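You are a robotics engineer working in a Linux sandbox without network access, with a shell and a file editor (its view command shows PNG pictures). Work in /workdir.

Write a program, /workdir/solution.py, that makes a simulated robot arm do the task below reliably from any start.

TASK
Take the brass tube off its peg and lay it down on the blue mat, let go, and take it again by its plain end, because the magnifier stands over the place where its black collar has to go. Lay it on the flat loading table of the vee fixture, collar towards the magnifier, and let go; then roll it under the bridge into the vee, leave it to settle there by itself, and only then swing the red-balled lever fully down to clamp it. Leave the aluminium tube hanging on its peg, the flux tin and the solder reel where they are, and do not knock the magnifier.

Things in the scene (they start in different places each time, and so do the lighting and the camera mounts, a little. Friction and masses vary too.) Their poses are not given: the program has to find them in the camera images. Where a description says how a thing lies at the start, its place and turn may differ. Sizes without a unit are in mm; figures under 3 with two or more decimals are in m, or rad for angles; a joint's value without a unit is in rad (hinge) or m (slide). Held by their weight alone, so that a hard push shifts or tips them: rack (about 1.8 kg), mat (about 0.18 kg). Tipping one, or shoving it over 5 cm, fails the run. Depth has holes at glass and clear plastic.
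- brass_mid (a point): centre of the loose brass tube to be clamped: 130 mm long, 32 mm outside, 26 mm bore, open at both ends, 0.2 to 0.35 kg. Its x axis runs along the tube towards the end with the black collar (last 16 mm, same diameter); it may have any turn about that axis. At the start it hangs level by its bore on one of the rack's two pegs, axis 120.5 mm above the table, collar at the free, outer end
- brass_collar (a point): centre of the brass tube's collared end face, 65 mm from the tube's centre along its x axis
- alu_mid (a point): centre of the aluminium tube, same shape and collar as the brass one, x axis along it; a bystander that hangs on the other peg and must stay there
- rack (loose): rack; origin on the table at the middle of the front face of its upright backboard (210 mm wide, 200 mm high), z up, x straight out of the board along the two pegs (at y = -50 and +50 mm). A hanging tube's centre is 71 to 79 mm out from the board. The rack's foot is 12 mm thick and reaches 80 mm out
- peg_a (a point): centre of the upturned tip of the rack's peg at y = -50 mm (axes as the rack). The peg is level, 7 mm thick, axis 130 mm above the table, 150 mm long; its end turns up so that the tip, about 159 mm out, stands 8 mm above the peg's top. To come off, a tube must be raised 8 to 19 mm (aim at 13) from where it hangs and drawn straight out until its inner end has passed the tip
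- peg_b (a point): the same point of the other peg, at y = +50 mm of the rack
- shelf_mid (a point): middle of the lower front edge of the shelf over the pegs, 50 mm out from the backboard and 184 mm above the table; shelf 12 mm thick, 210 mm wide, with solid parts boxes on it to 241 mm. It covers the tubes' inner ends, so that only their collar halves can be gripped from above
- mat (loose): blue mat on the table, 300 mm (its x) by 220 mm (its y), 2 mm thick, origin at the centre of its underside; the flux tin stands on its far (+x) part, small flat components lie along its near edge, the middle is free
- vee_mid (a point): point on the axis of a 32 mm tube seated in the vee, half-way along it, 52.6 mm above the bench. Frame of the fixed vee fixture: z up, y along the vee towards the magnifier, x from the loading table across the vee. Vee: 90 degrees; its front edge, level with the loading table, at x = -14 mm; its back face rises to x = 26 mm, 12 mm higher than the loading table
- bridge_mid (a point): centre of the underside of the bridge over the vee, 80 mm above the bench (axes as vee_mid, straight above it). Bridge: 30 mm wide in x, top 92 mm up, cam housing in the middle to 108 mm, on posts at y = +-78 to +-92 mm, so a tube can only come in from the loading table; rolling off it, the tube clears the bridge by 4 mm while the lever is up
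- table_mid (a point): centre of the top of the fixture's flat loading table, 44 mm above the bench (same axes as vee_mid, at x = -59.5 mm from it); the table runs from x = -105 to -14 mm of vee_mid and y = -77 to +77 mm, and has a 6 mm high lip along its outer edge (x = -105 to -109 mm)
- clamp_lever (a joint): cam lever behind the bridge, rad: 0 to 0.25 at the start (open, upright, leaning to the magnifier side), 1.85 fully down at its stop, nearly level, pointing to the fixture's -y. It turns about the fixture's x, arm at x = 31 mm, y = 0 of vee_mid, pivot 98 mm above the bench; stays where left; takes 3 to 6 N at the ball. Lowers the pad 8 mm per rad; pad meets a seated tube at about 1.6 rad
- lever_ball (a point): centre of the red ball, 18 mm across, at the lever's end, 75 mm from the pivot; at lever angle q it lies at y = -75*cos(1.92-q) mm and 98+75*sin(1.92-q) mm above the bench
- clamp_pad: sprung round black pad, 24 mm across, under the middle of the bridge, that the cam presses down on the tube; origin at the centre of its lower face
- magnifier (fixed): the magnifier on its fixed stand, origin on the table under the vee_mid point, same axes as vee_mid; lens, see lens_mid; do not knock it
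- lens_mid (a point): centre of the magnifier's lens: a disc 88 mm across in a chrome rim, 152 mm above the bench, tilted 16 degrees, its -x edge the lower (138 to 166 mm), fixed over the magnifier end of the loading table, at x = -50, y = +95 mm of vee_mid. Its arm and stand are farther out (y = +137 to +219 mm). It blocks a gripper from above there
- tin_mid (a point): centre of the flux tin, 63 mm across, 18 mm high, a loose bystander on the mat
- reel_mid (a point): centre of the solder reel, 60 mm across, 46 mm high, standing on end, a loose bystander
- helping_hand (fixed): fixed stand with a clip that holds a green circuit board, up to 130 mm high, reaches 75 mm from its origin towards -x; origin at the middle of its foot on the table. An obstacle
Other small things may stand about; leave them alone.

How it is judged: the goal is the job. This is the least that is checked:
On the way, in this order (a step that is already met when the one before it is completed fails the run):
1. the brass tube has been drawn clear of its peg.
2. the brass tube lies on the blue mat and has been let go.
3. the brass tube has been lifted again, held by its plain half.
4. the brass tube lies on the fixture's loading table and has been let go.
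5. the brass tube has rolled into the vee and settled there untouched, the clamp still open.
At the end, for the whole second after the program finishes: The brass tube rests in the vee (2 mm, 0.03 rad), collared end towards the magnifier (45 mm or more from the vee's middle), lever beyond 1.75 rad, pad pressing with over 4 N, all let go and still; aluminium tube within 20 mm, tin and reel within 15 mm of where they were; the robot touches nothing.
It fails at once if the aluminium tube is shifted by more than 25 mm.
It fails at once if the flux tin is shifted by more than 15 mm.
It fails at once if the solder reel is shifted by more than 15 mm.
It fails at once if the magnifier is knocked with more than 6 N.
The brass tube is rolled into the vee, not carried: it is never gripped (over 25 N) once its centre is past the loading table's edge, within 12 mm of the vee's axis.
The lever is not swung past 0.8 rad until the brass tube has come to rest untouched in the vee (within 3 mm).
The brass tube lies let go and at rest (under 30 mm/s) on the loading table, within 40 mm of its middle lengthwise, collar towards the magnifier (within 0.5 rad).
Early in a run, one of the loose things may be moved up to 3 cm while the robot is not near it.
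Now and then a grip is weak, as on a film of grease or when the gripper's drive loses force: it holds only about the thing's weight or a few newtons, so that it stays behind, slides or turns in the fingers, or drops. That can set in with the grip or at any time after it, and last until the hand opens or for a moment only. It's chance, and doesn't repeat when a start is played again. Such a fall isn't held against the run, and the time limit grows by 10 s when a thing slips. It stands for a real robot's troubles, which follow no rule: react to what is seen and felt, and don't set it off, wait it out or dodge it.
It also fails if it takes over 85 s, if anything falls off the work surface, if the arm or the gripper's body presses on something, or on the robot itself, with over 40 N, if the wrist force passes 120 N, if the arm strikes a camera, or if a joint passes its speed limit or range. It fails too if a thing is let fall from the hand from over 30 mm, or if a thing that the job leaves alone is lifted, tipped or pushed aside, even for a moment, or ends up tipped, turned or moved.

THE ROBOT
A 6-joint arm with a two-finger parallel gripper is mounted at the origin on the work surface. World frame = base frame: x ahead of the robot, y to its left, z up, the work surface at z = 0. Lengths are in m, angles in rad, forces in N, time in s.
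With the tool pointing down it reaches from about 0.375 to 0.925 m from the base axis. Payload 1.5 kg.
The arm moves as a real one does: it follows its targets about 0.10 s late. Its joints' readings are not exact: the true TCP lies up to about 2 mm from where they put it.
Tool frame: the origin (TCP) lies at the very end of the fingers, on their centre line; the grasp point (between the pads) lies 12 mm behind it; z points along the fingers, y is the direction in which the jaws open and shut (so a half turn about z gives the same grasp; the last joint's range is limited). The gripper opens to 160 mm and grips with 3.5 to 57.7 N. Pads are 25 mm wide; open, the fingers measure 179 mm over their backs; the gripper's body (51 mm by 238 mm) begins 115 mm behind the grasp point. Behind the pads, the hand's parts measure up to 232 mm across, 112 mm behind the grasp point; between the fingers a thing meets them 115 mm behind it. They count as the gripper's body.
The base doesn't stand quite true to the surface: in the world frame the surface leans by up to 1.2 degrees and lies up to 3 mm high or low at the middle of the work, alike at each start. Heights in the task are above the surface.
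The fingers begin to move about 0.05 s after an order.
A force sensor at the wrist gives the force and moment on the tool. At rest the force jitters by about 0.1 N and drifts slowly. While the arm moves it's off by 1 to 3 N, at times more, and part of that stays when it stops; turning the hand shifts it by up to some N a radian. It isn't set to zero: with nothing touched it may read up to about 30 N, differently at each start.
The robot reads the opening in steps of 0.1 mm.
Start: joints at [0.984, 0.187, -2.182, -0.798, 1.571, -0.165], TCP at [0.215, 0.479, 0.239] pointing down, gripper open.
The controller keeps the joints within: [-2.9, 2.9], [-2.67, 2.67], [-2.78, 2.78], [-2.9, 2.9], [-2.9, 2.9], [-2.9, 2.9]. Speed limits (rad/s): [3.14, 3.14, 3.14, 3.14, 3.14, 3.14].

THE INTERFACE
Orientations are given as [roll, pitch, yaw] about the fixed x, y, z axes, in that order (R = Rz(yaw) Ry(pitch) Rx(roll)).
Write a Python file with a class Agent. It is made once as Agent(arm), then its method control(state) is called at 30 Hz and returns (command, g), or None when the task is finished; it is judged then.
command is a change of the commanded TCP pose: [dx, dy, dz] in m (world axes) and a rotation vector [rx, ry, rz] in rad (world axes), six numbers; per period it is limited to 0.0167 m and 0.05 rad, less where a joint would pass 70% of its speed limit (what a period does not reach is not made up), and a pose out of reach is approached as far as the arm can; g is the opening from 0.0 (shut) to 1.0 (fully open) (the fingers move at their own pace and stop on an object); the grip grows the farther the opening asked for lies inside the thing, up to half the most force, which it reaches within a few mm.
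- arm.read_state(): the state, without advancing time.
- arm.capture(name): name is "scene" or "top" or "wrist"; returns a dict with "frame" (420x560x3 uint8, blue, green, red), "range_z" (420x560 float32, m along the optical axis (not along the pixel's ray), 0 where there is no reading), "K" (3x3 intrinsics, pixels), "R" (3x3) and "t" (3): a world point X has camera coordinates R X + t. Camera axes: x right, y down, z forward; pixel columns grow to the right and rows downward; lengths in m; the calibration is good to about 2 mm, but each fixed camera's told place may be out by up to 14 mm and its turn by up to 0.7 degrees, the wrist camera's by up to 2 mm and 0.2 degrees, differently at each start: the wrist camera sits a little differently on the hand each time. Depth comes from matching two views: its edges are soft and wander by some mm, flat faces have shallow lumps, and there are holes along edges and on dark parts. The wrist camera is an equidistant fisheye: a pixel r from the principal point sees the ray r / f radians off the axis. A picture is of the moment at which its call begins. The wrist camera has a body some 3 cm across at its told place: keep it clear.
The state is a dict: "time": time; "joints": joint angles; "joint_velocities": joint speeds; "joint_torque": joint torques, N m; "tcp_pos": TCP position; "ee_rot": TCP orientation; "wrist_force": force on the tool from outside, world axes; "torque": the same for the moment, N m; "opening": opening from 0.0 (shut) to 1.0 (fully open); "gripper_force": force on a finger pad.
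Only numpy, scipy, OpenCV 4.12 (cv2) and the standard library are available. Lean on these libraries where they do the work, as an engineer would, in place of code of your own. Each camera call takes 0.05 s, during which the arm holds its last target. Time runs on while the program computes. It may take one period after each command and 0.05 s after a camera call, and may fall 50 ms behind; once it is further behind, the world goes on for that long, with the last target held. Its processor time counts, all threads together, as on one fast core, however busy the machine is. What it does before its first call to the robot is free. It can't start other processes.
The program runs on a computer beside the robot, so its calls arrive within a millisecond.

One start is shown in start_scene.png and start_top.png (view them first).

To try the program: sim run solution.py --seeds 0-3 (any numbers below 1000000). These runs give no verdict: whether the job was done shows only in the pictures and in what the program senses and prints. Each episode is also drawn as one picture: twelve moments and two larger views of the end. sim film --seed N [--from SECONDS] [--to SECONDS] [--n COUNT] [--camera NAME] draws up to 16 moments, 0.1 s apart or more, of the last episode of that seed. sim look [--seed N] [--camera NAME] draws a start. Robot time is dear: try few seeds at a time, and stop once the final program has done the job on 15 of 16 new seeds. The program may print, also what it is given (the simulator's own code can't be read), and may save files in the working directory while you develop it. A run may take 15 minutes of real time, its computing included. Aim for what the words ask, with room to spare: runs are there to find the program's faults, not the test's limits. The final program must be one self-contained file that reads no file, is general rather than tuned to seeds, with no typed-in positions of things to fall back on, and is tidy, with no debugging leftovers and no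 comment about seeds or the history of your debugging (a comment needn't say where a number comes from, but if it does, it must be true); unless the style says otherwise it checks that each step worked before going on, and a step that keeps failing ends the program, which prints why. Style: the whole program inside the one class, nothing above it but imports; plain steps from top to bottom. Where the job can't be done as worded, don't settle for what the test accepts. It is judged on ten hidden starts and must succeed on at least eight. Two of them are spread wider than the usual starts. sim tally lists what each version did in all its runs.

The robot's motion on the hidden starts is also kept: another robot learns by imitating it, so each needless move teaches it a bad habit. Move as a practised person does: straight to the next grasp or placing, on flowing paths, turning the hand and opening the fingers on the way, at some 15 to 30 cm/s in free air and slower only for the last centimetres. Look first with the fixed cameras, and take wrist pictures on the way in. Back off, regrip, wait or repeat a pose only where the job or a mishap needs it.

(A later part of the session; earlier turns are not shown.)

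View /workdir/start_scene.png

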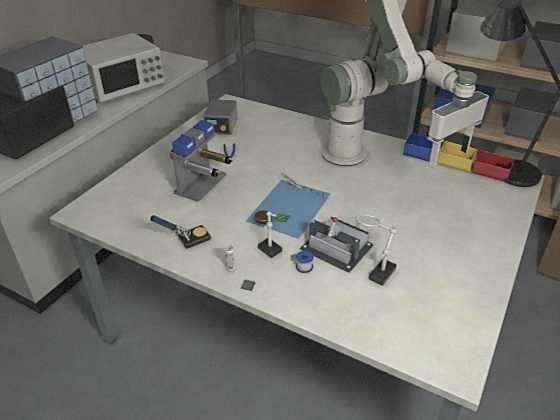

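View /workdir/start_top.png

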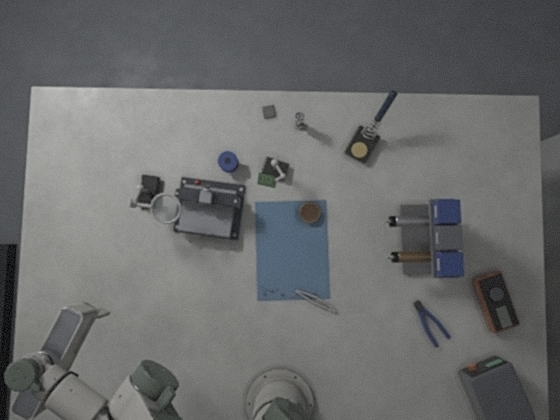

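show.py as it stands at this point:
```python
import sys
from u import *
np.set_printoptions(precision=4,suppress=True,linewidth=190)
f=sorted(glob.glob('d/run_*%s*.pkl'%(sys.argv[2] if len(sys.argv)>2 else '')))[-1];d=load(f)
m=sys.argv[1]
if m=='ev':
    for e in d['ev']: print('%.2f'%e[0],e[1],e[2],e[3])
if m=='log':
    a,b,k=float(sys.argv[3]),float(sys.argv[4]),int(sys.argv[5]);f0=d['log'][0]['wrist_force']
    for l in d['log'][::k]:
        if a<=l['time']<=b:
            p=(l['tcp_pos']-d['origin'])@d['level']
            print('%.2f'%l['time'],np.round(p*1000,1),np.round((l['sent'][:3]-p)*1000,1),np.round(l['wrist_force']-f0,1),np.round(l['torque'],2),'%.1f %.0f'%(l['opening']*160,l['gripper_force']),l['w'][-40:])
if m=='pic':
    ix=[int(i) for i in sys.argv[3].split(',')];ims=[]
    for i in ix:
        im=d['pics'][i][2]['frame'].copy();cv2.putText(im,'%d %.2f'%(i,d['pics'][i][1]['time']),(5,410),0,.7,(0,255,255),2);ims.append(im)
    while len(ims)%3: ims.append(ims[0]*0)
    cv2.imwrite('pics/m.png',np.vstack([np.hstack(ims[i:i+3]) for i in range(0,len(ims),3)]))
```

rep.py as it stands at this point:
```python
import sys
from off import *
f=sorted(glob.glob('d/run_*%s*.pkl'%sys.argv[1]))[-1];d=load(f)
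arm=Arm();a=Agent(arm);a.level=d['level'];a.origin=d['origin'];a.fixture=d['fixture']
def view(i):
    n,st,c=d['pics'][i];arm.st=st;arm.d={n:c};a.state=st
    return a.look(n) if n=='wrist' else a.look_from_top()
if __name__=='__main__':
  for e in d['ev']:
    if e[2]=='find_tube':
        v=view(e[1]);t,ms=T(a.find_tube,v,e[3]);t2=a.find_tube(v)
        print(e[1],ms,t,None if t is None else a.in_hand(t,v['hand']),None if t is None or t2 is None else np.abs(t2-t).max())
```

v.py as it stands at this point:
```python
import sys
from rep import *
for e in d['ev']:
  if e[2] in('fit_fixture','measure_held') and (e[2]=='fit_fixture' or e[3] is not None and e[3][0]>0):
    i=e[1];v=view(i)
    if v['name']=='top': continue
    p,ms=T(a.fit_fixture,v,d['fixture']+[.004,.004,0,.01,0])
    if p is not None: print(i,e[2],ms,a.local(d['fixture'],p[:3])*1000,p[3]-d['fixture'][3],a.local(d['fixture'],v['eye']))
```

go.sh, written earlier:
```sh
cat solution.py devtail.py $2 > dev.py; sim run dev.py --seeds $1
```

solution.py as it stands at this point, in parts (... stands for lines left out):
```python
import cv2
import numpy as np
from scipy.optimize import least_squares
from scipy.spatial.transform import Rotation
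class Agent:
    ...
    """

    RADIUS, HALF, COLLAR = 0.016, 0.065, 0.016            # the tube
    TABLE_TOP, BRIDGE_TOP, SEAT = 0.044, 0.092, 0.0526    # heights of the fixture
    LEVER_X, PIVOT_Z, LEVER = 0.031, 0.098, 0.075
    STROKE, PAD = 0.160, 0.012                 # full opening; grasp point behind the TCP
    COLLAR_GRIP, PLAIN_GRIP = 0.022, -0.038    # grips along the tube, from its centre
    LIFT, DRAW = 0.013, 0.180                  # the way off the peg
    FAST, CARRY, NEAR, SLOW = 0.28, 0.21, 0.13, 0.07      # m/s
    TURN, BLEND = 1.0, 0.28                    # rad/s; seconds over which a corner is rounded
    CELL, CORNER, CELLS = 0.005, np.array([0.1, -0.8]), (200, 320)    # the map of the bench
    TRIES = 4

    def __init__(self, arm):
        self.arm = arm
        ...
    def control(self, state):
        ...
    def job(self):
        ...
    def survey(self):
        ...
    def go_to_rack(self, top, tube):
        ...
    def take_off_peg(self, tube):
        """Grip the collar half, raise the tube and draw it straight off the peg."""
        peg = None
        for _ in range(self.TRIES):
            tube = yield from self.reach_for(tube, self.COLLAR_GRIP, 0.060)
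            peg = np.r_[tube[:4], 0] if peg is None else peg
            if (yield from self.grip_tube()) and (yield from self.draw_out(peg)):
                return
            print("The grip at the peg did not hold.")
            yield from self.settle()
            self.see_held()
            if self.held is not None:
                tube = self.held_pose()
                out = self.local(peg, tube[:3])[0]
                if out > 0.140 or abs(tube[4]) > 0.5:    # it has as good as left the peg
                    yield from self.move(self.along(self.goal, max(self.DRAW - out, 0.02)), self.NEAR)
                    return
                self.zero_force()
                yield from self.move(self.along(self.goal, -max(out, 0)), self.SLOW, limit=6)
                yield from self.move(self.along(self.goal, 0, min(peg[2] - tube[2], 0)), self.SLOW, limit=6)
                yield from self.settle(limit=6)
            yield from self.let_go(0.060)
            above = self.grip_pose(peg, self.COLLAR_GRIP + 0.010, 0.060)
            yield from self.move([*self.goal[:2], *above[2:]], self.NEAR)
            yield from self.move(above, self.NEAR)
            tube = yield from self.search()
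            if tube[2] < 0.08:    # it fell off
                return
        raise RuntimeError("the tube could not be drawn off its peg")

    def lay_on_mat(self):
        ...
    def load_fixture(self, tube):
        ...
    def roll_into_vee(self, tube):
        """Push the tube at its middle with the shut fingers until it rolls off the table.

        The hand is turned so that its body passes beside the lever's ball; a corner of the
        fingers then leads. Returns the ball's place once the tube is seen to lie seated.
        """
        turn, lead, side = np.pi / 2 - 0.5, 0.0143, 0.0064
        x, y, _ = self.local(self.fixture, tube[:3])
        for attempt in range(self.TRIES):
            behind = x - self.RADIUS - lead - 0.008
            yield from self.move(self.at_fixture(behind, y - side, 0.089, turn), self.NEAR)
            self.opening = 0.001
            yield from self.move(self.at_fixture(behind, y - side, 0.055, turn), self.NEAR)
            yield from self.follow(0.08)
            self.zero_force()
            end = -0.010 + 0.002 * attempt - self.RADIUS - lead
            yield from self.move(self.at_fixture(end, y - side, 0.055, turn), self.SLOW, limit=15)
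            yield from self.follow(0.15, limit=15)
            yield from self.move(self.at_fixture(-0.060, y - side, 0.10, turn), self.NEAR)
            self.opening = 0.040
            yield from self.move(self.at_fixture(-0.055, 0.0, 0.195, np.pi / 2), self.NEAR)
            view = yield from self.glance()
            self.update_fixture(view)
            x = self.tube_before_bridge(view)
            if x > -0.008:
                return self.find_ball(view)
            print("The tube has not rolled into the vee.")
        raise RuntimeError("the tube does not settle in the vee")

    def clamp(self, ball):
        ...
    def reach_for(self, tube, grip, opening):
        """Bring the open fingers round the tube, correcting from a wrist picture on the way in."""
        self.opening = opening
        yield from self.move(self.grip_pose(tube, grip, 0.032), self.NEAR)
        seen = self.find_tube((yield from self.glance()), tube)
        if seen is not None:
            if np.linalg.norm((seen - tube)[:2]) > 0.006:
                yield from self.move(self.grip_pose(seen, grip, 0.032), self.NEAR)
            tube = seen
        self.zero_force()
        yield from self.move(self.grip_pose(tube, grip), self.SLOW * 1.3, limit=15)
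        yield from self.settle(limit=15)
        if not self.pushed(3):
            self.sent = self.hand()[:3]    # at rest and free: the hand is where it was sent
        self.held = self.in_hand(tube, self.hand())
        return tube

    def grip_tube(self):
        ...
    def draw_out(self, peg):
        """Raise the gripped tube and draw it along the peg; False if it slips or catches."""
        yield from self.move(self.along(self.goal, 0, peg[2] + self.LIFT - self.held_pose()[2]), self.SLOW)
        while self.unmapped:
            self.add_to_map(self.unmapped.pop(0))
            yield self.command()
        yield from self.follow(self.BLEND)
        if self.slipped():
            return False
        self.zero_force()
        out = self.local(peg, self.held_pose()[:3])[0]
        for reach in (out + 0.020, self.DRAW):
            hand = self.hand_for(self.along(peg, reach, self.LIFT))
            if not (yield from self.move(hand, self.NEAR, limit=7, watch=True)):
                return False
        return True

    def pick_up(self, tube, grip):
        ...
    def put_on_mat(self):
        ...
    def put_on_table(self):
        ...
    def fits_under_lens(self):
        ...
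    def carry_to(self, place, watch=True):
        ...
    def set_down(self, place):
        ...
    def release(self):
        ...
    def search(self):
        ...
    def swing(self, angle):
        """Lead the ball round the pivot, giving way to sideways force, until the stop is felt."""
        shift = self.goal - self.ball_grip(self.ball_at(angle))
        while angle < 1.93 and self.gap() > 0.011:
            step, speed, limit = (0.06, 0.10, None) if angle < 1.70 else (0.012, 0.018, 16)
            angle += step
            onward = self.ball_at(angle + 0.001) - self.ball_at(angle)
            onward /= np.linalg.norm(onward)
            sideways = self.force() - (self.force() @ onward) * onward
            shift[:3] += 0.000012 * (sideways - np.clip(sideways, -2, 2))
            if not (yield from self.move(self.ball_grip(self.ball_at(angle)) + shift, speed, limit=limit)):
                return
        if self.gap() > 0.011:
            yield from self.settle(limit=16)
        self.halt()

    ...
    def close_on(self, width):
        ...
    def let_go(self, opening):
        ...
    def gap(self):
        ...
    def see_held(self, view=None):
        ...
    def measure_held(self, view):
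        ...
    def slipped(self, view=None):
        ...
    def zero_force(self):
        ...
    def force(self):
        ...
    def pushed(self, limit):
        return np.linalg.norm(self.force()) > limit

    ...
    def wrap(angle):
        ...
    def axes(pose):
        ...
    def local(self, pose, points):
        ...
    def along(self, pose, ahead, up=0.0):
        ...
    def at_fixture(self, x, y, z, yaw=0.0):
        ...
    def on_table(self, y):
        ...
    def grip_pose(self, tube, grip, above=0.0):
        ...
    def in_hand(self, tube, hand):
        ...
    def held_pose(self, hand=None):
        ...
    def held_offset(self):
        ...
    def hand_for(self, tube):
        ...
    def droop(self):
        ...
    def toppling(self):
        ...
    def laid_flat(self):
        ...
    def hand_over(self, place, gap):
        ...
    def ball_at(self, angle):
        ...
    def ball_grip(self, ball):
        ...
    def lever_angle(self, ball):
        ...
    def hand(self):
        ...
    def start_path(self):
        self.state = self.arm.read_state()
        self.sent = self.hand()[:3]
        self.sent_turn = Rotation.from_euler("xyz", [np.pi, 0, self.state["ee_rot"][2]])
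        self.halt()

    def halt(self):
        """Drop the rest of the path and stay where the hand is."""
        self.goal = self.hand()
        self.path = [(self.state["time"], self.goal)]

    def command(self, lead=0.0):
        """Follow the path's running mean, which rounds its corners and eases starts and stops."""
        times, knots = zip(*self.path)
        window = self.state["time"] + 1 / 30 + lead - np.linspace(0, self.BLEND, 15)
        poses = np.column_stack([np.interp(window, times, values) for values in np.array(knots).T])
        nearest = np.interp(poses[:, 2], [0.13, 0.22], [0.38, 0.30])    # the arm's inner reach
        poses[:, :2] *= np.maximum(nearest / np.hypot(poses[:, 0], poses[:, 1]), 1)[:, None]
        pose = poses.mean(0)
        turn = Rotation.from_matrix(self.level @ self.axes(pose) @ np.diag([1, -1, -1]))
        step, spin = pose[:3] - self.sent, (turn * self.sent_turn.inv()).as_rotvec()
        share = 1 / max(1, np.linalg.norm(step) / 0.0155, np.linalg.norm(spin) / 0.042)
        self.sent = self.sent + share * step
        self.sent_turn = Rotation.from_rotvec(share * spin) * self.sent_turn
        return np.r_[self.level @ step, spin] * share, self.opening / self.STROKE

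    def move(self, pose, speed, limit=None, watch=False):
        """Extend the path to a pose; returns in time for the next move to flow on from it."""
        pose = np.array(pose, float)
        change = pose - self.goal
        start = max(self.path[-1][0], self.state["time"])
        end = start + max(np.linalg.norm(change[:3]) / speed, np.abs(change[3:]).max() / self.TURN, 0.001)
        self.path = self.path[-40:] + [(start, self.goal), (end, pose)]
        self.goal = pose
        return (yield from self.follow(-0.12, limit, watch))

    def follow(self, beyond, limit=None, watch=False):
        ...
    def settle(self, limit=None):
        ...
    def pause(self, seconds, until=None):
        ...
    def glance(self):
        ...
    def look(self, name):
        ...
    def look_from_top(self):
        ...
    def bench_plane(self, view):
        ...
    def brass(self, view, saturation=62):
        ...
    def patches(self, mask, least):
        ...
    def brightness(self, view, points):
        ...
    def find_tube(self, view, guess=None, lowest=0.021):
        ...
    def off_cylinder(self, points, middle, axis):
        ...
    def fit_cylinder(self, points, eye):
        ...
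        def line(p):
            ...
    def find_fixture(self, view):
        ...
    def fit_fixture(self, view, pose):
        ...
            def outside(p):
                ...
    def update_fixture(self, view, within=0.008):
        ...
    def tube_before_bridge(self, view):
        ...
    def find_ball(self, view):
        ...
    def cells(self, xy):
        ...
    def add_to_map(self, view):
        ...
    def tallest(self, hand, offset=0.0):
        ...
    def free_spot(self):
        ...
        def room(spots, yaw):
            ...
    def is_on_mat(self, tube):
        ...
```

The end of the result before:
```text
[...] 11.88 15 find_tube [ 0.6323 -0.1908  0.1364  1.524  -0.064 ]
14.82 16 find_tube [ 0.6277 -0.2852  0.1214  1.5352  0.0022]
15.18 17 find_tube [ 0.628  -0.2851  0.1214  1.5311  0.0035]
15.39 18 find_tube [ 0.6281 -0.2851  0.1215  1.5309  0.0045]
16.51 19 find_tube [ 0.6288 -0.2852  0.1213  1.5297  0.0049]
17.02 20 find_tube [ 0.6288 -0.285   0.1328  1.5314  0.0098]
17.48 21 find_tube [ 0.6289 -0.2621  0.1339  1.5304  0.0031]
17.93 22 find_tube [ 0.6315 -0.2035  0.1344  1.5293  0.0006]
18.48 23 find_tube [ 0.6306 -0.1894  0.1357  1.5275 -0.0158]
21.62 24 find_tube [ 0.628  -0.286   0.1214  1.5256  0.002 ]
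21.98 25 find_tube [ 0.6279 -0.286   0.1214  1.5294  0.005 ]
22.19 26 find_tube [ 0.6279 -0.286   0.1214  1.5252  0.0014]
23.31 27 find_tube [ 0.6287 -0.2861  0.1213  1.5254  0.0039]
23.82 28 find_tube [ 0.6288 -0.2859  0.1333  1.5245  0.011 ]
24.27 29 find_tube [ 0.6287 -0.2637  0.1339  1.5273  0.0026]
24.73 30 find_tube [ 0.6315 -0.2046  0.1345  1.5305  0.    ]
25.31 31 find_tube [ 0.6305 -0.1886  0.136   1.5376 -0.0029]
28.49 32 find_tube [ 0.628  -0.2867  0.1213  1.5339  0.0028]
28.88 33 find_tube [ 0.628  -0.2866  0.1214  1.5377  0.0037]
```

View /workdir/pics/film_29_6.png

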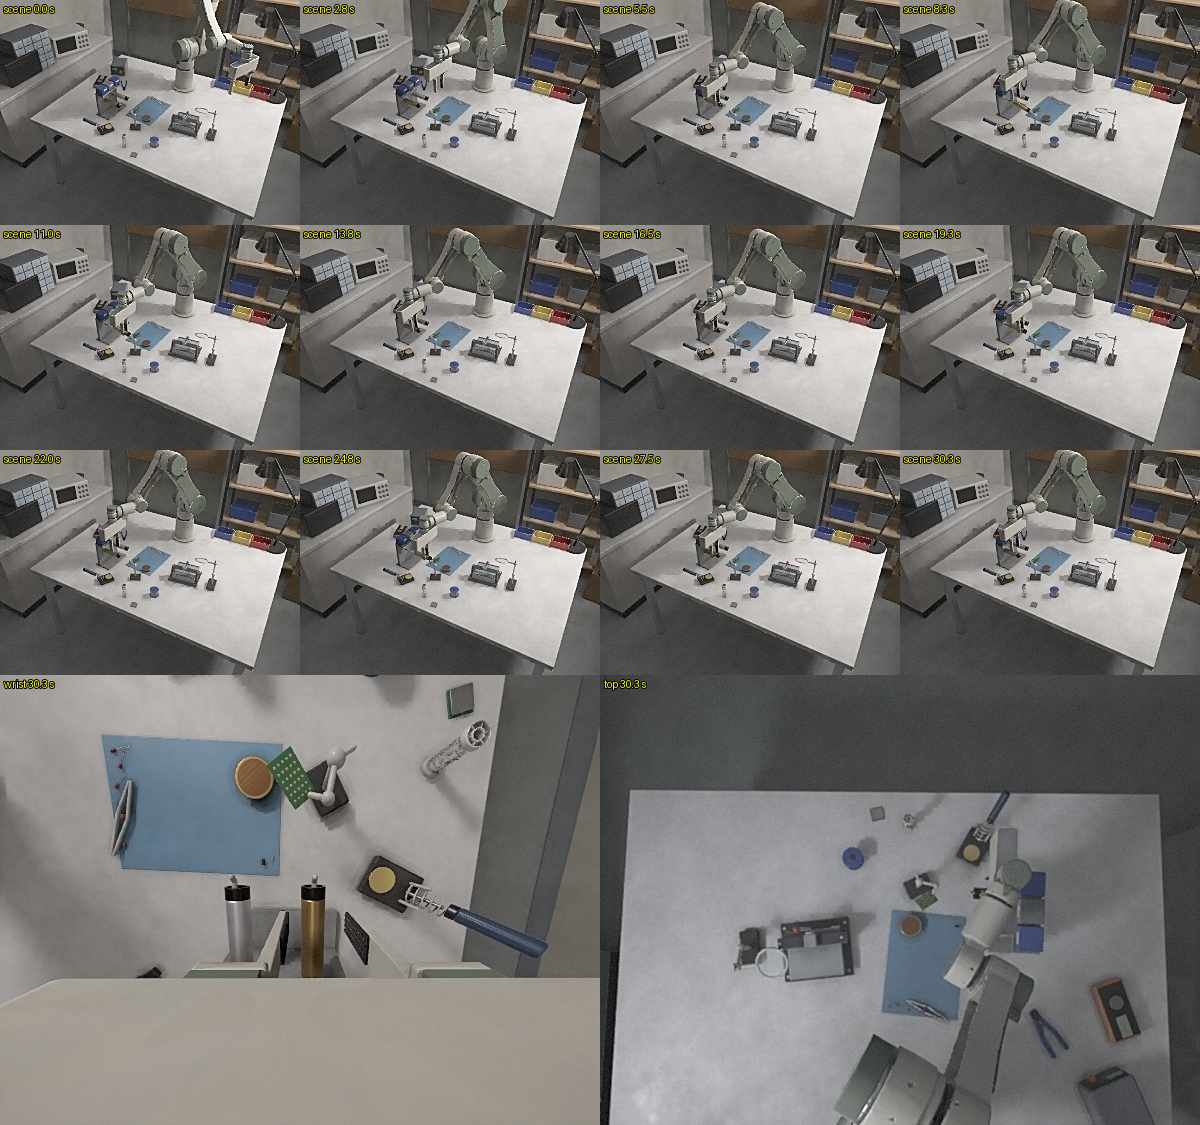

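```bash
cd /workdir; python3 show.py log 799353 5.7 7 1; cat > v.py <<'E'
import sys
from rep import *
h=hm(d['heights'],d['heights']>-1,0,.25)[::-1,::-1].copy()
mm=cv2.resize(h[50:150,130:260],None,fx=8,fy=8,interpolation=0)
ims=np.vstack([d['pics'][i][2]['frame'][:400] for i in(8,9)])
cv2.imwrite('pics/m.png',np.hstack([mm,ims]))
E
python3 v.py 799353
```

View /workdir/pics/m.png

```text
5.71 [ 630.8 -216.9  126.2] [-0.  14.8 -1.4] [-1.3 -1.5 -2.9] [0.06 0.17 0.11] 31.7 29 take_off_peg/draw_out/move/follow
5.74 [ 631.3 -212.3  126.3] [-0.3 14.5 -1.5] [-1.2 -0.5 -2.2] [0.17 0.09 0.11] 31.7 29 take_off_peg/draw_out/move/follow
5.78 [ 631.7 -207.2  126.3] [-0.6 13.7 -1.5] [-0.9 -0.1 -2.3] [0.35 0.03 0.12] 31.7 29 take_off_peg/draw_out/move/follow
5.81 [ 631.9 -202.6  126.2] [-0.5 13.4 -1.4] [-1.1  0.5 -2.3] [0.34 0.05 0.12] 31.7 29 take_off_peg/draw_out/move/follow
5.84 [ 631.9 -198.4  126.1] [-0.4 13.5 -1.4] [-0.8  0.1 -3.4] [0.3  0.05 0.12] 31.7 29 take_off_peg/draw_out/move/follow
5.88 [ 632.  -194.3  126.1] [-0.3 13.8 -1.3] [ 0.1  0.  -3.2] [0.23 0.08 0.12] 31.7 29 take_off_peg/draw_out/move/follow
5.91 [ 632.1 -190.   126.1] [-0.3 13.9 -1.3] [-0.7 -0.1 -3.1] [0.24 0.07 0.11] 31.7 29 take_off_peg/draw_out/move/follow
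5.94 [ 632.4 -185.7  126.1] [-0.2 17.1 -1.3] [-0.8  0.8 -2.6] [0.26 0.07 0.12] 31.7 29 take_off_peg/draw_out/move/follow/glance
5.97 [ 632.6 -181.3  126.1] [-0.1 20.3 -1.3] [-0.3  1.  -2.9] [0.29 0.05 0.13] 31.7 29 take_off_peg/draw_out/move/follow
6.06 [ 633.1 -169.6  126.1] [-0.4 12.9 -1.4] [-1.   1.4 -2.6] [0.44 0.09 0.13] 31.7 29 take_off_peg/draw_out/move/follow
6.09 [ 633.  -166.9  126.2] [-0.1 14.6 -1.4] [-1.6 -3.5 -1.1] [-0.55  0.18  0.06] 31.7 29 take_off_peg/draw_out/move/follow
6.12 [ 632.4 -166.5  126.6] [ 0.6 18.4 -1.8] [-2.3 -8.2 -2.3] [-1.63  0.46  0.05] 31.7 29 take_off_peg/draw_out/move/follow
6.16 [ 631.9 -165.9  127.1] [ 0.2  2.5 -0.3] [ -4.3 -13.3  -1.2] [-2.82  0.96  0.03] 31.7 29 take_off_peg/settle/follow
6.19 [ 631.3 -165.1  127.7] [ 0.6 -0.8 -0.6] [ -8.4 -17.3   1.8] [-3.93  1.79  0.05] 31.7 29 take_off_peg/settle/follow
6.22 [ 630.7 -163.8  128.1] [ 1.2 -2.  -1. ] [-12.8 -14.1   5.5] [-3.43  2.98  0.23] 31.5 29 take_off_peg/settle/follow
6.26 [ 630.3 -162.9  127.9] [ 1.6 -3.  -0.8] [-15.2  -6.9   5.5] [-1.71  3.6   0.39] 31.5 29 take_off_peg/settle/follow
6.29 [ 630.2 -162.7  127.4] [ 1.7 -3.2 -0.3] [-11.9  -2.5   3.1] [-0.19  2.81  0.43] 31.5 29 take_off_peg/settle/follow
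6.33 [ 630.3 -163.9  127.2] [ 1.6 -2.  -0.1] [-5.8 -3.9 -2. ] [-0.46  1.29  0.21] 31.5 29 take_off_peg/settle/follow
6.36 [ 630.8 -164.6  127.7] [ 1.1 -1.3 -0.6] [-3.2 -3.7 -2.7] [-0.59  0.8   0.17] 31.5 29 take_off_peg/settle/follow
6.39 [ 631.1 -164.7  128.2] [ 0.8 -1.2 -1.1] [-4.4 -3.1 -1.6] [-0.45  0.96  0.17] 31.5 29 take_off_peg/settle/follow
6.42 [ 631.4 -164.8  128.5] [ 0.5 -1.1 -1.4] [-4.6 -2.8 -0.7] [-0.42  1.07  0.19] 31.5 29 take_off_peg/settle/follow
6.46 [ 631.6 -164.9  128.5] [ 0.3 -1.  -1.4] [-4.1 -3.6 -0.5] [-0.39  0.95  0.17] 31.5 29 take_off_peg/settle/follow
6.49 [ 631.6 -164.9  128.5] [ 0.3 -1.  -1.4] [-4.2 -2.9 -0.7] [-0.33  0.92  0.17] 31.5 29 take_off_peg/settle/follow
6.53 [ 631.6 -164.9  128.6] [ 0.3 -0.9 -1.5] [-4.7 -3.2 -1. ] [-0.36  0.98  0.18] 31.5 29 take_off_peg/settle/follow
6.56 [ 631.7 -164.9  128.6] [ 0.2 -1.2 -1.5] [-4.9 -3.4 -0.8] [-0.43  1.05  0.18] 31.5 29 take_off_peg/move/follow
6.64 [ 631.7 -165.   128.6] [ 0.1 -1.6 -1.5] [-5.  -3.4 -0.9] [-0.38  1.09  0.18] 31.5 29 take_off_peg/move/follow
6.67 [ 631.7 -165.   128.6] [ 0.1 -2.3 -1.5] [-5.  -3.3 -0.9] [-0.44  1.1   0.18] 31.5 29 take_off_peg/move/follow
6.71 [ 631.8 -165.   128.7] [ 0.  -3.3 -1.6] [-5.1 -3.1 -0.8] [-0.41  1.14  0.19] 31.5 29 take_off_peg/move/follow
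6.74 [ 631.8 -165.   128.7] [-0.1 -4.5 -1.6] [-4.5 -2.6 -1.2] [-0.32  1.05  0.19] 31.5 29 take_off_peg/move/follow
6.78 [ 632.  -165.2  128.7] [-0.3 -5.8 -1.6] [-3.7 -2.2 -1.5] [-0.26  0.9   0.17] 31.5 29 take_off_peg/move/follow
6.81 [ 632.3 -165.6  128.7] [-0.6 -7.2 -1.6] [-2.6 -1.7 -1.6] [-0.15  0.69  0.16] 31.5 29 take_off_peg/move/follow
6.84 [ 632.7 -166.1  128.8] [-1.1 -8.7 -1.7] [-1.6 -0.9 -2.6] [0.04 0.41 0.14] 31.5 29 take_off_peg/move/follow
6.88 [ 633.3 -166.7  128.9] [ -1.8 -10.4  -1.8] [-0.2  0.1 -3.1] [0.32 0.1  0.11] 31.5 29 take_off_peg/move/follow
6.91 [ 633.7 -167.8  129. ] [ 0.  0. -0.] [-0.   0.7 -3.3] [0.48 0.   0.12] 31.5 29 take_off_peg/let_go/pause
6.94 [ 633.7 -169.9  129. ] [ 0.  2. -0.] [ 0.1  1.  -2.1] [0.33 0.02 0.13] 31.5 29 take_off_peg/let_go/pause
6.97 [ 633.4 -172.   129. ] [0.3 4.2 0. ] [-1.2 -2.1 -0.7] [0.04 0.15 0.11] 32.3 0 take_off_peg/let_go/pause
```

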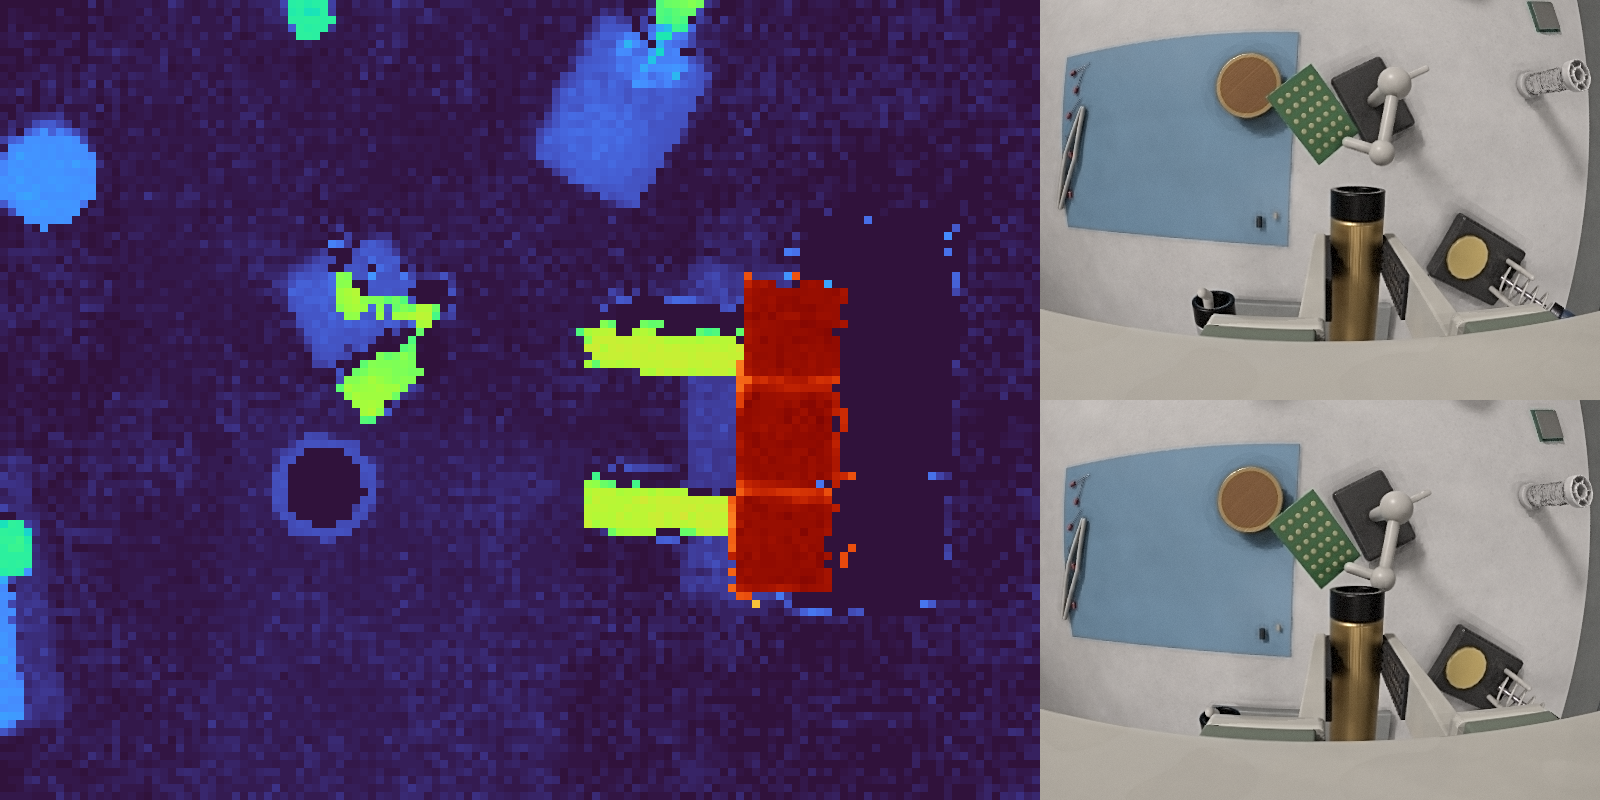

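```bash
cd /workdir; cat > exp.py <<'E'
def load_fixture(s,tube):
    rng=np.random.default_rng(int(_t.time()));k=0
    yield from s.move(s.grip_pose(tube,-.038,.03),s.NEAR)
    while s.state['time']<79:
        dy=[0,.03,-.03][k%3];dz=[0,0,.004][(k//3)%3];k+=1
        p=s.grip_pose(tube,-.038,dz);p[3]+=dy
        yield from s.move(p,s.NEAR);yield from s.follow(.33)
        s.held=s.in_hand(tube,s.hand());h0=s.held
        yield from s.grip_tube();h1=s.held;g=s.gap()
        yield from s.move(s.along(s.goal,0,.018),s.NEAR);yield from s.follow(.45)
        s.see_held();h2=s.held;f=s.state['gripper_force']
        if h2 is None: print('lost');break
        print('dy %.2f dz %.3f pre y %.4f yaw %.3f| y %.4f z %.4f yaw %.3f pitch %.3f gap %.1f| z %.4f yaw %.3f pitch %.3f f %.0f'%(dy,dz,h0[1],h0[3],h1[1],h1[2],h1[3],h1[4],g*1000,h2[2],h2[3],h2[4],f),'TURN' if abs(h2[4])>.03 else '')
        yield from s.move(s.along(s.goal,0,-.018),s.SLOW);yield from s.follow(.33)
        e=s.held_pose();yield from s.let_go(.048)
        tube=s.find_tube(s.look('wrist'),e);tube[4]=0
    raise RuntimeError('end')
Agent.load_fixture=load_fixture
E
sh go.sh 9,10 exp.py
```

```text
seed 9: ran (82.49 s, 0.16 s of it while the program computed)
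  peaks (forces smoothed over 0.04 s; joint_speed as a share of its limit): {'wrist_N': 9.71, 'joint_speed': 0.36}
  printed:
    dy 0.00 dz 0.000 pre y -0.0016 yaw 0.000| y -0.0005 z 0.0118 yaw 0.005 pitch 0.002 gap 31.5| z 0.0116 yaw 0.007 pitch -0.003 f 29 
    dy 0.03 dz 0.000 pre y -0.0009 yaw -0.027| y -0.0014 z 0.0110 yaw -0.019 pitch 0.004 gap 31.7| z 0.0108 yaw -0.016 pitch -0.004 f 29 
    dy -0.03 dz 0.000 pre y 0.0012 yaw 0.027| y 0.0004 z 0.0108 yaw 0.031 pitch 0.004 gap 31.7| z 0.0102 yaw 0.028 pitch -0.014 f 28 
    dy 0.00 dz 0.000 pre y 0.0003 yaw 0.004| y -0.0004 z 0.0107 yaw 0.008 pitch 0.002 gap 31.7| z 0.0104 yaw 0.011 pitch -0.001 f 29 
    dy 0.03 dz 0.000 pre y -0.0009 yaw -0.027| y -0.0012 z 0.0107 yaw -0.013 pitch 0.003 gap 31.7| z 0.0104 yaw -0.013 pitch -0.003 f 29 
    dy -0.03 dz 0.000 pre y 0.0013 yaw 0.026| y 0.0004 z 0.0108 yaw 0.035 pitch 0.001 gap 31.8| z 0.0101 yaw 0.035 pitch -0.014 f 28 
    dy 0.00 dz 0.004 pre y 0.0001 yaw 0.005| y -0.0004 z 0.0070 yaw 0.007 pitch 0.003 gap 31.5| z 0.0066 yaw 0.008 pitch -0.003 f 29 
    dy 0.03 dz 0.004 pre y -0.0008 yaw -0.027| y -0.0013 z 0.0067 yaw -0.018 pitch 0.002 gap 31.7| z 0.0065 yaw -0.014 pitch -0.004 f 29 
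    dy -0.03 dz 0.004 pre y 0.0011 yaw 0.027| y 0.0004 z 0.0067 yaw 0.032 pitch 0.004 gap 31.8| z 0.0060 yaw 0.031 pitch -0.016 f 28 
    dy 0.00 dz 0.000 pre y -0.0001 yaw 0.002| y -0.0005 z 0.0111 yaw 0.010 pitch 0.003 gap 31.5| z 0.0109 yaw 0.010 pitch -0.004 f 29 
    dy 0.03 dz 0.000 pre y -0.0008 yaw -0.027| y -0.0013 z 0.0107 yaw -0.012 pitch 0.003 gap 31.7| z 0.0104 yaw -0.012 pitch -0.004 f 29 
    dy -0.03 dz 0.000 pre y 0.0012 yaw 0.026| y 0.0003 z 0.0108 yaw 0.030 pitch 0.002 gap 31.7| z 0.0101 yaw 0.029 pitch -0.013 f 28 
    dy 0.00 dz 0.000 pre y 0.0003 yaw 0.003| y -0.0004 z 0.0106 yaw 0.009 pitch 0.001 gap 31.5| z 0.0104 yaw 0.009 pitch -0.003 f 29 
    dy 0.03 dz 0.000 pre y -0.0007 yaw -0.027| y -0.0014 z 0.0108 yaw -0.017 pitch 0.002 gap 31.7| z 0.0106 yaw -0.014 pitch -0.004 f 29 
    dy -0.03 dz 0.000 pre y 0.0012 yaw 0.026| y 0.0005 z 0.0107 yaw 0.033 pitch 0.003 gap 31.8| z 0.0101 yaw 0.032 pitch -0.014 f 28 
    dy 0.00 dz 0.004 pre y 0.0002 yaw 0.004| y -0.0004 z 0.0069 yaw 0.010 pitch 0.002 gap 31.5| z 0.0067 yaw 0.005 pitch -0.002 f 29 
    dy 0.03 dz 0.004 pre y -0.0009 yaw -0.027| y -0.0013 z 0.0067 yaw -0.014 pitch 0.002 gap 31.7| z 0.0065 yaw -0.017 pitch -0.005 f 29 
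    dy -0.03 dz 0.004 pre y 0.0013 yaw 0.026| y 0.0004 z 0.0067 yaw 0.031 pitch 0.004 gap 31.7| z 0.0060 yaw 0.031 pitch -0.016 f 28 
    dy 0.00 dz 0.000 pre y -0.0002 yaw 0.005| y -0.0005 z 0.0111 yaw 0.008 pitch 0.002 gap 31.5| z 0.0088 yaw -0.000 pitch -0.006 f 29 
    dy 0.03 dz 0.000 pre y -0.0011 yaw -0.027| y -0.0013 z 0.0111 yaw -0.014 pitch 0.002 gap 31.7| z 0.0109 yaw -0.016 pitch -0.003 f 29 
    dy -0.03 dz 0.000 pre y 0.0011 yaw 0.027| y 0.0003 z 0.0108 yaw 0.028 pitch 0.003 gap 31.7| z 0.0102 yaw 0.027 pitch -0.013 f 28 
    dy 0.00 dz 0.000 pre y 0.0003 yaw 0.004| y -0.0005 z 0.0106 yaw 0.007 pitch 0.004 gap 31.5| z 0.0104 yaw 0.009 pitch -0.004 f 29 
    dy 0.03 dz 0.000 pre y -0.0010 yaw -0.027| y -0.0014 z 0.0108 yaw -0.015 pitch 0.002 gap 31.7| z 0.0106 yaw -0.014 pitch -0.006 f 29 
    dy -0.03 dz 0.000 pre y 0.0012 yaw 0.026| y 0.0004 z 0.0107 yaw 0.031 pitch 0.003 gap 31.8| z 0.0100 yaw 0.033 pitch -0.016 f 28 
    dy 0.00 dz 0.004 pre y -0.0001 yaw 0.005| y -0.0004 z 0.0069 yaw 0.007 pitch 0.003 gap 31.5| z 0.0066 yaw 0.008 pitch -0.004 f 29 
    dy 0.03 dz 0.004 pre y -0.0009 yaw -0.027| y -0.0013 z 0.0067 yaw -0.018 pitch 0.003 gap 31.7| z 0.0064 yaw -0.014 pitch -0.004 f 29 
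    dy -0.03 dz 0.004 pre y 0.0012 yaw 0.027| y 0.0004 z 0.0067 yaw 0.027 pitch 0.003 gap 31.7| z 0.0060 yaw 0.029 pitch -0.011 f 28 
    dy 0.00 dz 0.000 pre y -0.0000 yaw 0.004| y -0.0004 z 0.0111 yaw 0.008 pitch -0.000 gap 31.5| z 0.0108 yaw 0.008 pitch -0.004 f 29 
    dy 0.03 dz 0.000 pre y -0.0010 yaw -0.027| y -0.0014 z 0.0107 yaw -0.015 pitch 0.003 gap 31.7| z 0.0104 yaw -0.014 pitch -0.005 f 29 
    dy -0.03 dz 0.000 pre y 0.0008 yaw 0.027| y 0.0003 z 0.0110 yaw 0.031 pitch 0.003 gap 31.7| z 0.0104 yaw 0.031 pitch -0.013 f 28 
    dy 0.00 dz 0.000 pre y 0.0002 yaw 0.004| y -0.0004 z 0.0106 yaw 0.009 pitch 0.004 gap 31.7| z 0.0103 yaw 0.010 pitch -0.003 f 29 
    dy 0.03 dz 0.000 pre y -0.0009 yaw -0.027| y -0.0014 z 0.0109 yaw -0.017 pitch 0.001 gap 31.7| z 0.0105 yaw -0.016 pitch -0.003 f 29 
    dy -0.03 dz 0.000 pre y 0.0010 yaw 0.026| y 0.0004 z 0.0107 yaw 0.032 pitch 0.005 gap 31.8| z 0.0100 yaw 0.034 pitch -0.015 f 28 
    dy 0.00 dz 0.004 pre y 0.0000 yaw 0.004| y -0.0005 z 0.0070 yaw 0.006 pitch 0.002 gap 31.5| z 0.0067 yaw 0.009 pitch -0.003 f 29 
    Stopped: end.
    /workdir/d/run_219437024.pkl fix [0.4622 0.1512 0.0007 0.1711 0.    ] take_off_peg 3.3 lay_on_mat 6.6 load_fixture 8.7
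seed 10: ran (82.09 s, 0.29 s of it while the program computed)
  peaks (forces smoothed over 0.04 s; joint_speed as a share of its limit): {'wrist_N': 23.5, 'joint_speed': 0.29}
  printed:
    dy 0.00 dz 0.000 pre y -0.0014 yaw 0.000| y 0.0010 z 0.0115 yaw -0.009 pitch 0.001 gap 31.7| z 0.0111 yaw -0.009 pitch -0.007 f 29 
    dy 0.03 dz 0.000 pre y -0.0005 yaw -0.029| y 0.0002 z 0.0109 yaw -0.030 pitch 0.003 gap 31.8| z 0.0038 yaw -0.000 pitch -0.149 f 29 TURN
    dy -0.03 dz 0.000 pre y 0.0005 yaw 0.025| y 0.0020 z 0.0112 yaw 0.016 pitch 0.002 gap 31.7| z 0.0109 yaw 0.016 pitch -0.006 f 29 
    dy 0.00 dz 0.000 pre y 0.0006 yaw 0.001| y 0.0011 z 0.0108 yaw -0.009 pitch 0.001 gap 31.5| z 0.0106 yaw -0.010 pitch -0.005 f 29 
    dy 0.03 dz 0.000 pre y -0.0006 yaw -0.028| y 0.0001 z 0.0109 yaw -0.031 pitch 0.002 gap 31.8| z 0.0100 yaw -0.031 pitch -0.021 f 28 
    dy -0.03 dz 0.000 pre y 0.0012 yaw 0.024| y 0.0020 z 0.0109 yaw 0.014 pitch 0.003 gap 31.7| z 0.0086 yaw -0.000 pitch -0.007 f 29 
    dy 0.00 dz 0.004 pre y -0.0002 yaw 0.000| y 0.0011 z 0.0069 yaw -0.006 pitch 0.004 gap 31.5| z 0.0066 yaw -0.008 pitch -0.004 f 29 
    dy 0.03 dz 0.004 pre y -0.0007 yaw -0.028| y 0.0001 z 0.0070 yaw -0.033 pitch 0.002 gap 31.8| z 0.0062 yaw -0.033 pitch -0.019 f 28 
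    dy -0.03 dz 0.004 pre y 0.0013 yaw 0.024| y 0.0019 z 0.0069 yaw 0.013 pitch 0.002 gap 31.7| z 0.0066 yaw 0.013 pitch -0.004 f 29 
    dy 0.00 dz 0.000 pre y 0.0006 yaw 0.002| y 0.0012 z 0.0109 yaw -0.004 pitch 0.002 gap 31.5| z 0.0105 yaw -0.006 pitch -0.006 f 29 
    dy 0.03 dz 0.000 pre y -0.0007 yaw -0.027| y 0.0000 z 0.0109 yaw -0.033 pitch 0.001 gap 31.8| z 0.0099 yaw -0.033 pitch -0.023 f 28 
    dy -0.03 dz 0.000 pre y 0.0012 yaw 0.026| y 0.0020 z 0.0108 yaw 0.014 pitch 0.003 gap 31.7| z 0.0106 yaw 0.015 pitch -0.003 f 29 
    dy 0.00 dz 0.000 pre y 0.0004 yaw 0.001| y 0.0010 z 0.0109 yaw -0.011 pitch 0.002 gap 31.7| z 0.0106 yaw -0.010 pitch -0.005 f 29 
    dy 0.03 dz 0.000 pre y -0.0007 yaw -0.028| y 0.0001 z 0.0109 yaw -0.033 pitch 0.002 gap 31.8| z 0.0100 yaw -0.033 pitch -0.021 f 28 
    dy -0.03 dz 0.000 pre y 0.0013 yaw 0.024| y 0.0018 z 0.0109 yaw 0.011 pitch 0.003 gap 31.7| z 0.0107 yaw 0.014 pitch -0.005 f 29 
    dy 0.00 dz 0.004 pre y 0.0007 yaw 0.001| y 0.0010 z 0.0067 yaw -0.007 pitch 0.004 gap 31.5| z 0.0063 yaw -0.010 pitch -0.004 f 29 
    dy 0.03 dz 0.004 pre y -0.0008 yaw -0.027| y 0.0001 z 0.0070 yaw -0.035 pitch 0.002 gap 31.8| z 0.0061 yaw -0.033 pitch -0.020 f 28 
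    dy -0.03 dz 0.004 pre y 0.0014 yaw 0.024| y 0.0018 z 0.0069 yaw 0.014 pitch 0.002 gap 31.7| z 0.0066 yaw 0.016 pitch -0.005 f 29 
    dy 0.00 dz 0.000 pre y 0.0008 yaw 0.002| y 0.0010 z 0.0109 yaw -0.009 pitch 0.004 gap 31.7| z 0.0106 yaw -0.009 pitch -0.005 f 29 
    dy 0.03 dz 0.000 pre y -0.0006 yaw -0.028| y 0.0002 z 0.0109 yaw -0.031 pitch 0.002 gap 31.8| z 0.0100 yaw -0.032 pitch -0.019 f 28 
    dy -0.03 dz 0.000 pre y 0.0012 yaw 0.024| y 0.0019 z 0.0109 yaw 0.015 pitch 0.004 gap 31.7| z 0.0106 yaw 0.013 pitch -0.003 f 29 
    dy 0.00 dz 0.000 pre y 0.0005 yaw 0.002| y 0.0010 z 0.0109 yaw -0.010 pitch 0.002 gap 31.7| z 0.0106 yaw -0.007 pitch -0.004 f 29 
    dy 0.03 dz 0.000 pre y -0.0006 yaw -0.027| y 0.0000 z 0.0109 yaw -0.035 pitch 0.003 gap 31.8| z 0.0100 yaw -0.035 pitch -0.023 f 28 
    dy -0.03 dz 0.000 pre y 0.0012 yaw 0.023| y 0.0018 z 0.0109 yaw 0.010 pitch 0.004 gap 31.7| z 0.0106 yaw 0.012 pitch -0.004 f 29 
    dy 0.00 dz 0.004 pre y 0.0008 yaw 0.002| y 0.0010 z 0.0067 yaw -0.009 pitch 0.001 gap 31.5| z 0.0064 yaw -0.008 pitch -0.005 f 29 
    dy 0.03 dz 0.004 pre y -0.0008 yaw -0.028| y 0.0000 z 0.0069 yaw -0.037 pitch 0.004 gap 31.8| z 0.0060 yaw -0.033 pitch -0.021 f 28 
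    dy -0.03 dz 0.004 pre y 0.0012 yaw 0.026| y 0.0019 z 0.0069 yaw 0.011 pitch 0.003 gap 31.7| z 0.0066 yaw 0.014 pitch -0.005 f 29 
    dy 0.00 dz 0.000 pre y 0.0005 yaw 0.002| y 0.0011 z 0.0109 yaw -0.009 pitch 0.003 gap 31.5| z 0.0106 yaw -0.005 pitch -0.004 f 29 
    dy 0.03 dz 0.000 pre y -0.0006 yaw -0.028| y 0.0001 z 0.0109 yaw -0.033 pitch 0.003 gap 31.8| z 0.0101 yaw -0.030 pitch -0.017 f 28 
    dy -0.03 dz 0.000 pre y 0.0013 yaw 0.024| y 0.0020 z 0.0109 yaw 0.013 pitch 0.004 gap 31.7| z 0.0107 yaw 0.016 pitch -0.002 f 29 
    dy 0.00 dz 0.000 pre y 0.0005 yaw 0.002| y 0.0010 z 0.0110 yaw -0.007 pitch 0.002 gap 31.7| z 0.0106 yaw -0.009 pitch -0.004 f 29 
    dy 0.03 dz 0.000 pre y -0.0006 yaw -0.028| y 0.0001 z 0.0110 yaw -0.034 pitch 0.001 gap 31.8| z 0.0100 yaw -0.033 pitch -0.022 f 28 
    dy -0.03 dz 0.000 pre y 0.0013 yaw 0.024| y 0.0018 z 0.0110 yaw 0.011 pitch 0.004 gap 31.7| z 0.0107 yaw 0.010 pitch -0.003 f 29 
    dy 0.00 dz 0.004 pre y 0.0007 yaw 0.001| y 0.0011 z 0.0067 yaw -0.007 pitch 0.005 gap 31.5| z 0.0064 yaw -0.009 pitch -0.005 f 29 
    Stopped: end.
    /workdir/d/run_219378556.pkl fix [0.5124 0.2112 0.0006 0.0095 0.    ] take_off_peg 3.1 lay_on_mat 6.3 load_fixture 8.5
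seed 9 drawn, picture: /workdir/pics/film_31_9.png
seed 10 drawn, picture: /workdir/pics/film_31_10.png
2 run
```

```bash
cd /workdir; cat > e5.py <<'E'
exec(open('ed.py').read())
rep('''        for reach in (out + 0.020, self.DRAW):
            hand = self.hand_for(self.along(peg, reach, self.LIFT))
            if not (yield from self.move(hand, self.NEAR, limit=7, watch=True)):
                return False
        return True
''','''        tilt = self.tilt_to_clear(peg)
        for reach in np.linspace(out, self.DRAW, 10)[1:]:
            hand = self.hand_for(self.on_peg(peg, reach, tilt))
            if not (yield from self.move(hand, self.NEAR, limit=6, watch=True)):
                return False
        return True

    def tilt_to_clear(self, peg):
        """How far the collar end must point up to pass over whatever stands in line with the peg."""
        grid = np.mgrid[self.TIP + 0.025:self.DRAW + self.HALF + 0.015:0.004, -0.034:0.035:0.004].reshape(2, -1).T
        heights = self.heights[self.cells(peg[:2] + grid @ self.axes(peg)[:2, :2].T)]
        rise = heights + 0.008 - (peg[2] + self.LIFT - self.RADIUS)
        return np.clip(np.max(rise / (grid[:, 0] - self.TIP)), 0, 0.4)

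    def on_peg(self, peg, out, tilt):
        """The pose of a tube drawn `out` along the peg, tilted about the peg's tip as its bore allows."""
        threaded = max(self.TIP + self.HALF - out, 0.001)
        tilt = min(tilt, 0.0125 / threaded, 2 * max(out, 0))
        pose = self.along(peg, self.TIP + (out - self.TIP) * np.cos(tilt),
                          self.LIFT + 0.010 * tilt + (out - self.TIP) * np.sin(tilt))
        return np.r_[pose[:4], tilt]
''')
rep('''    LIFT, DRAW = 0.013, 0.180                  # the way off the peg
''','''    LIFT, DRAW, TIP = 0.013, 0.180, 0.084      # the way off the peg; its tip, from the tube's centre
''')
rep('''                self.zero_force()
                yield from self.move(self.along(self.goal, -max(out, 0)), self.SLOW, limit=6)
                yield from self.move(self.along(self.goal, 0, min(peg[2] - tube[2], 0)), self.SLOW, limit=6)
                yield from self.settle(limit=6)
''','''                yield from self.hang_back(peg, out)
''')
rep('''    def tilt_to_clear(''','''    def hang_back(self, peg, out):
        """Slide the held tube back along the peg and lower it until it hangs."""
        for reach in np.arange(out - 0.020, -0.010, -0.020):
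            hand = self.hand_for(self.on_peg(peg, max(reach, 0), self.tilt_to_clear(peg)))
            hand[4] = min(hand[4], 2 * max(reach, 0))    # the body must not lean into the shelf
            if not (yield from self.move(hand, self.SLOW, limit=6)):
                break
        yield from self.settle(limit=6)
        self.see_held()
        if self.held is not None:
            yield from self.move(self.along(self.goal, 0, min(peg[2] - self.held_pose()[2], 0)), self.SLOW, limit=6)
            yield from self.settle(limit=6)

    def tilt_to_clear(''')
rep('''        return np.linalg.norm(self.force()) > limit
''','''        """Whether the wrist force opposes the last move by `limit`, or is well over it in any direction."""
        return -self.force() @ self.heading > limit or np.linalg.norm(self.force()) > limit + 10
''')
rep('''        self.goal = pose
        return (yield''','''        self.goal, self.heading = pose, change[:3] / max(np.linalg.norm(change[:3]), 0.0002)
        return (yield''')
rep('if not self.pushed(3):','if np.linalg.norm(self.force()) < 3:')
rep('''        self.goal = self.hand()
        self.path''','''        self.goal = np.r_[self.hand()[:3], self.aim[3:]]
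        self.path''')
rep('''        self.sent = self.hand()[:3]
        self.sent_turn''','''        self.aim = self.hand()
        self.sent = self.aim[:3]
        self.sent_turn''')
rep('''        pose = poses.mean(0)
        turn = Rotation.from_matrix(self.level @ self.axes(pose) @ np.diag([1, -1, -1]))
        step, spin = pose[:3] - self.sent''','''        self.aim = poses.mean(0)
        turn = Rotation.from_matrix(self.level @ self.axes(self.aim) @ np.diag([1, -1, -1]))
        step, spin = self.aim[:3] - self.sent''')
rep('(0.012, 0.018, 16)','(0.012, 0.018, 12)');rep('self.settle(limit=16)','self.settle(limit=12)')
open('solution.py','w').write(s)
E
python3 e5.py; rm d/run_* d/pic_*; sh go.sh 6,11-13 | grep -v -e ' drawn,' -e printed
```

```text
seed 6: ran (23.84 s, 0.06 s of it while the program computed)
  peaks (forces smoothed over 0.04 s; joint_speed as a share of its limit): {'wrist_N': 24.92, 'joint_speed': 0.44}
    Done: the brass tube is clamped in the vee.
    /workdir/d/run_219595517.pkl fix [0.4998 0.2224 0.0003 0.1187 0.    ] take_off_peg 3.2 lay_on_mat 6.5 load_fixture 10.2 roll_into_vee 14.9 clamp 17.7
seed 11: ran (23.1 s, 0.07 s of it while the program computed)
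  peaks (forces smoothed over 0.04 s; joint_speed as a share of its limit): {'wrist_N': 23.75, 'joint_speed': 0.37}
    Done: the brass tube is clamped in the vee.
    /workdir/d/run_219619054.pkl fix [ 0.5727  0.1975 -0.001  -0.0596  0.    ] take_off_peg 3.4 lay_on_mat 6.6 load_fixture 8.7 roll_into_vee 14.1 clamp 16.9
seed 12: ran (22.34 s, 0.07 s of it while the program computed)
  peaks (forces smoothed over 0.04 s; joint_speed as a share of its limit): {'wrist_N': 21.0, 'joint_speed': 0.36}
    Done: the brass tube is clamped in the vee.
    /workdir/d/run_219587506.pkl fix [ 0.6208  0.2929  0.001  -0.1897  0.    ] take_off_peg 3.0 lay_on_mat 6.4 load_fixture 8.7 roll_into_vee 13.4 clamp 16.3
seed 13: ran (22.97 s, 0.12 s of it while the program computed)
  peaks (forces smoothed over 0.04 s; joint_speed as a share of its limit): {'wrist_N': 24.73, 'joint_speed': 0.36}
    Done: the brass tube is clamped in the vee.
    /workdir/d/run_219590584.pkl fix [ 0.6246  0.2795 -0.0002  0.101   0.    ] take_off_peg 3.3 lay_on_mat 6.6 load_fixture 8.7 roll_into_vee 14.0 clamp 16.8
4 run
```

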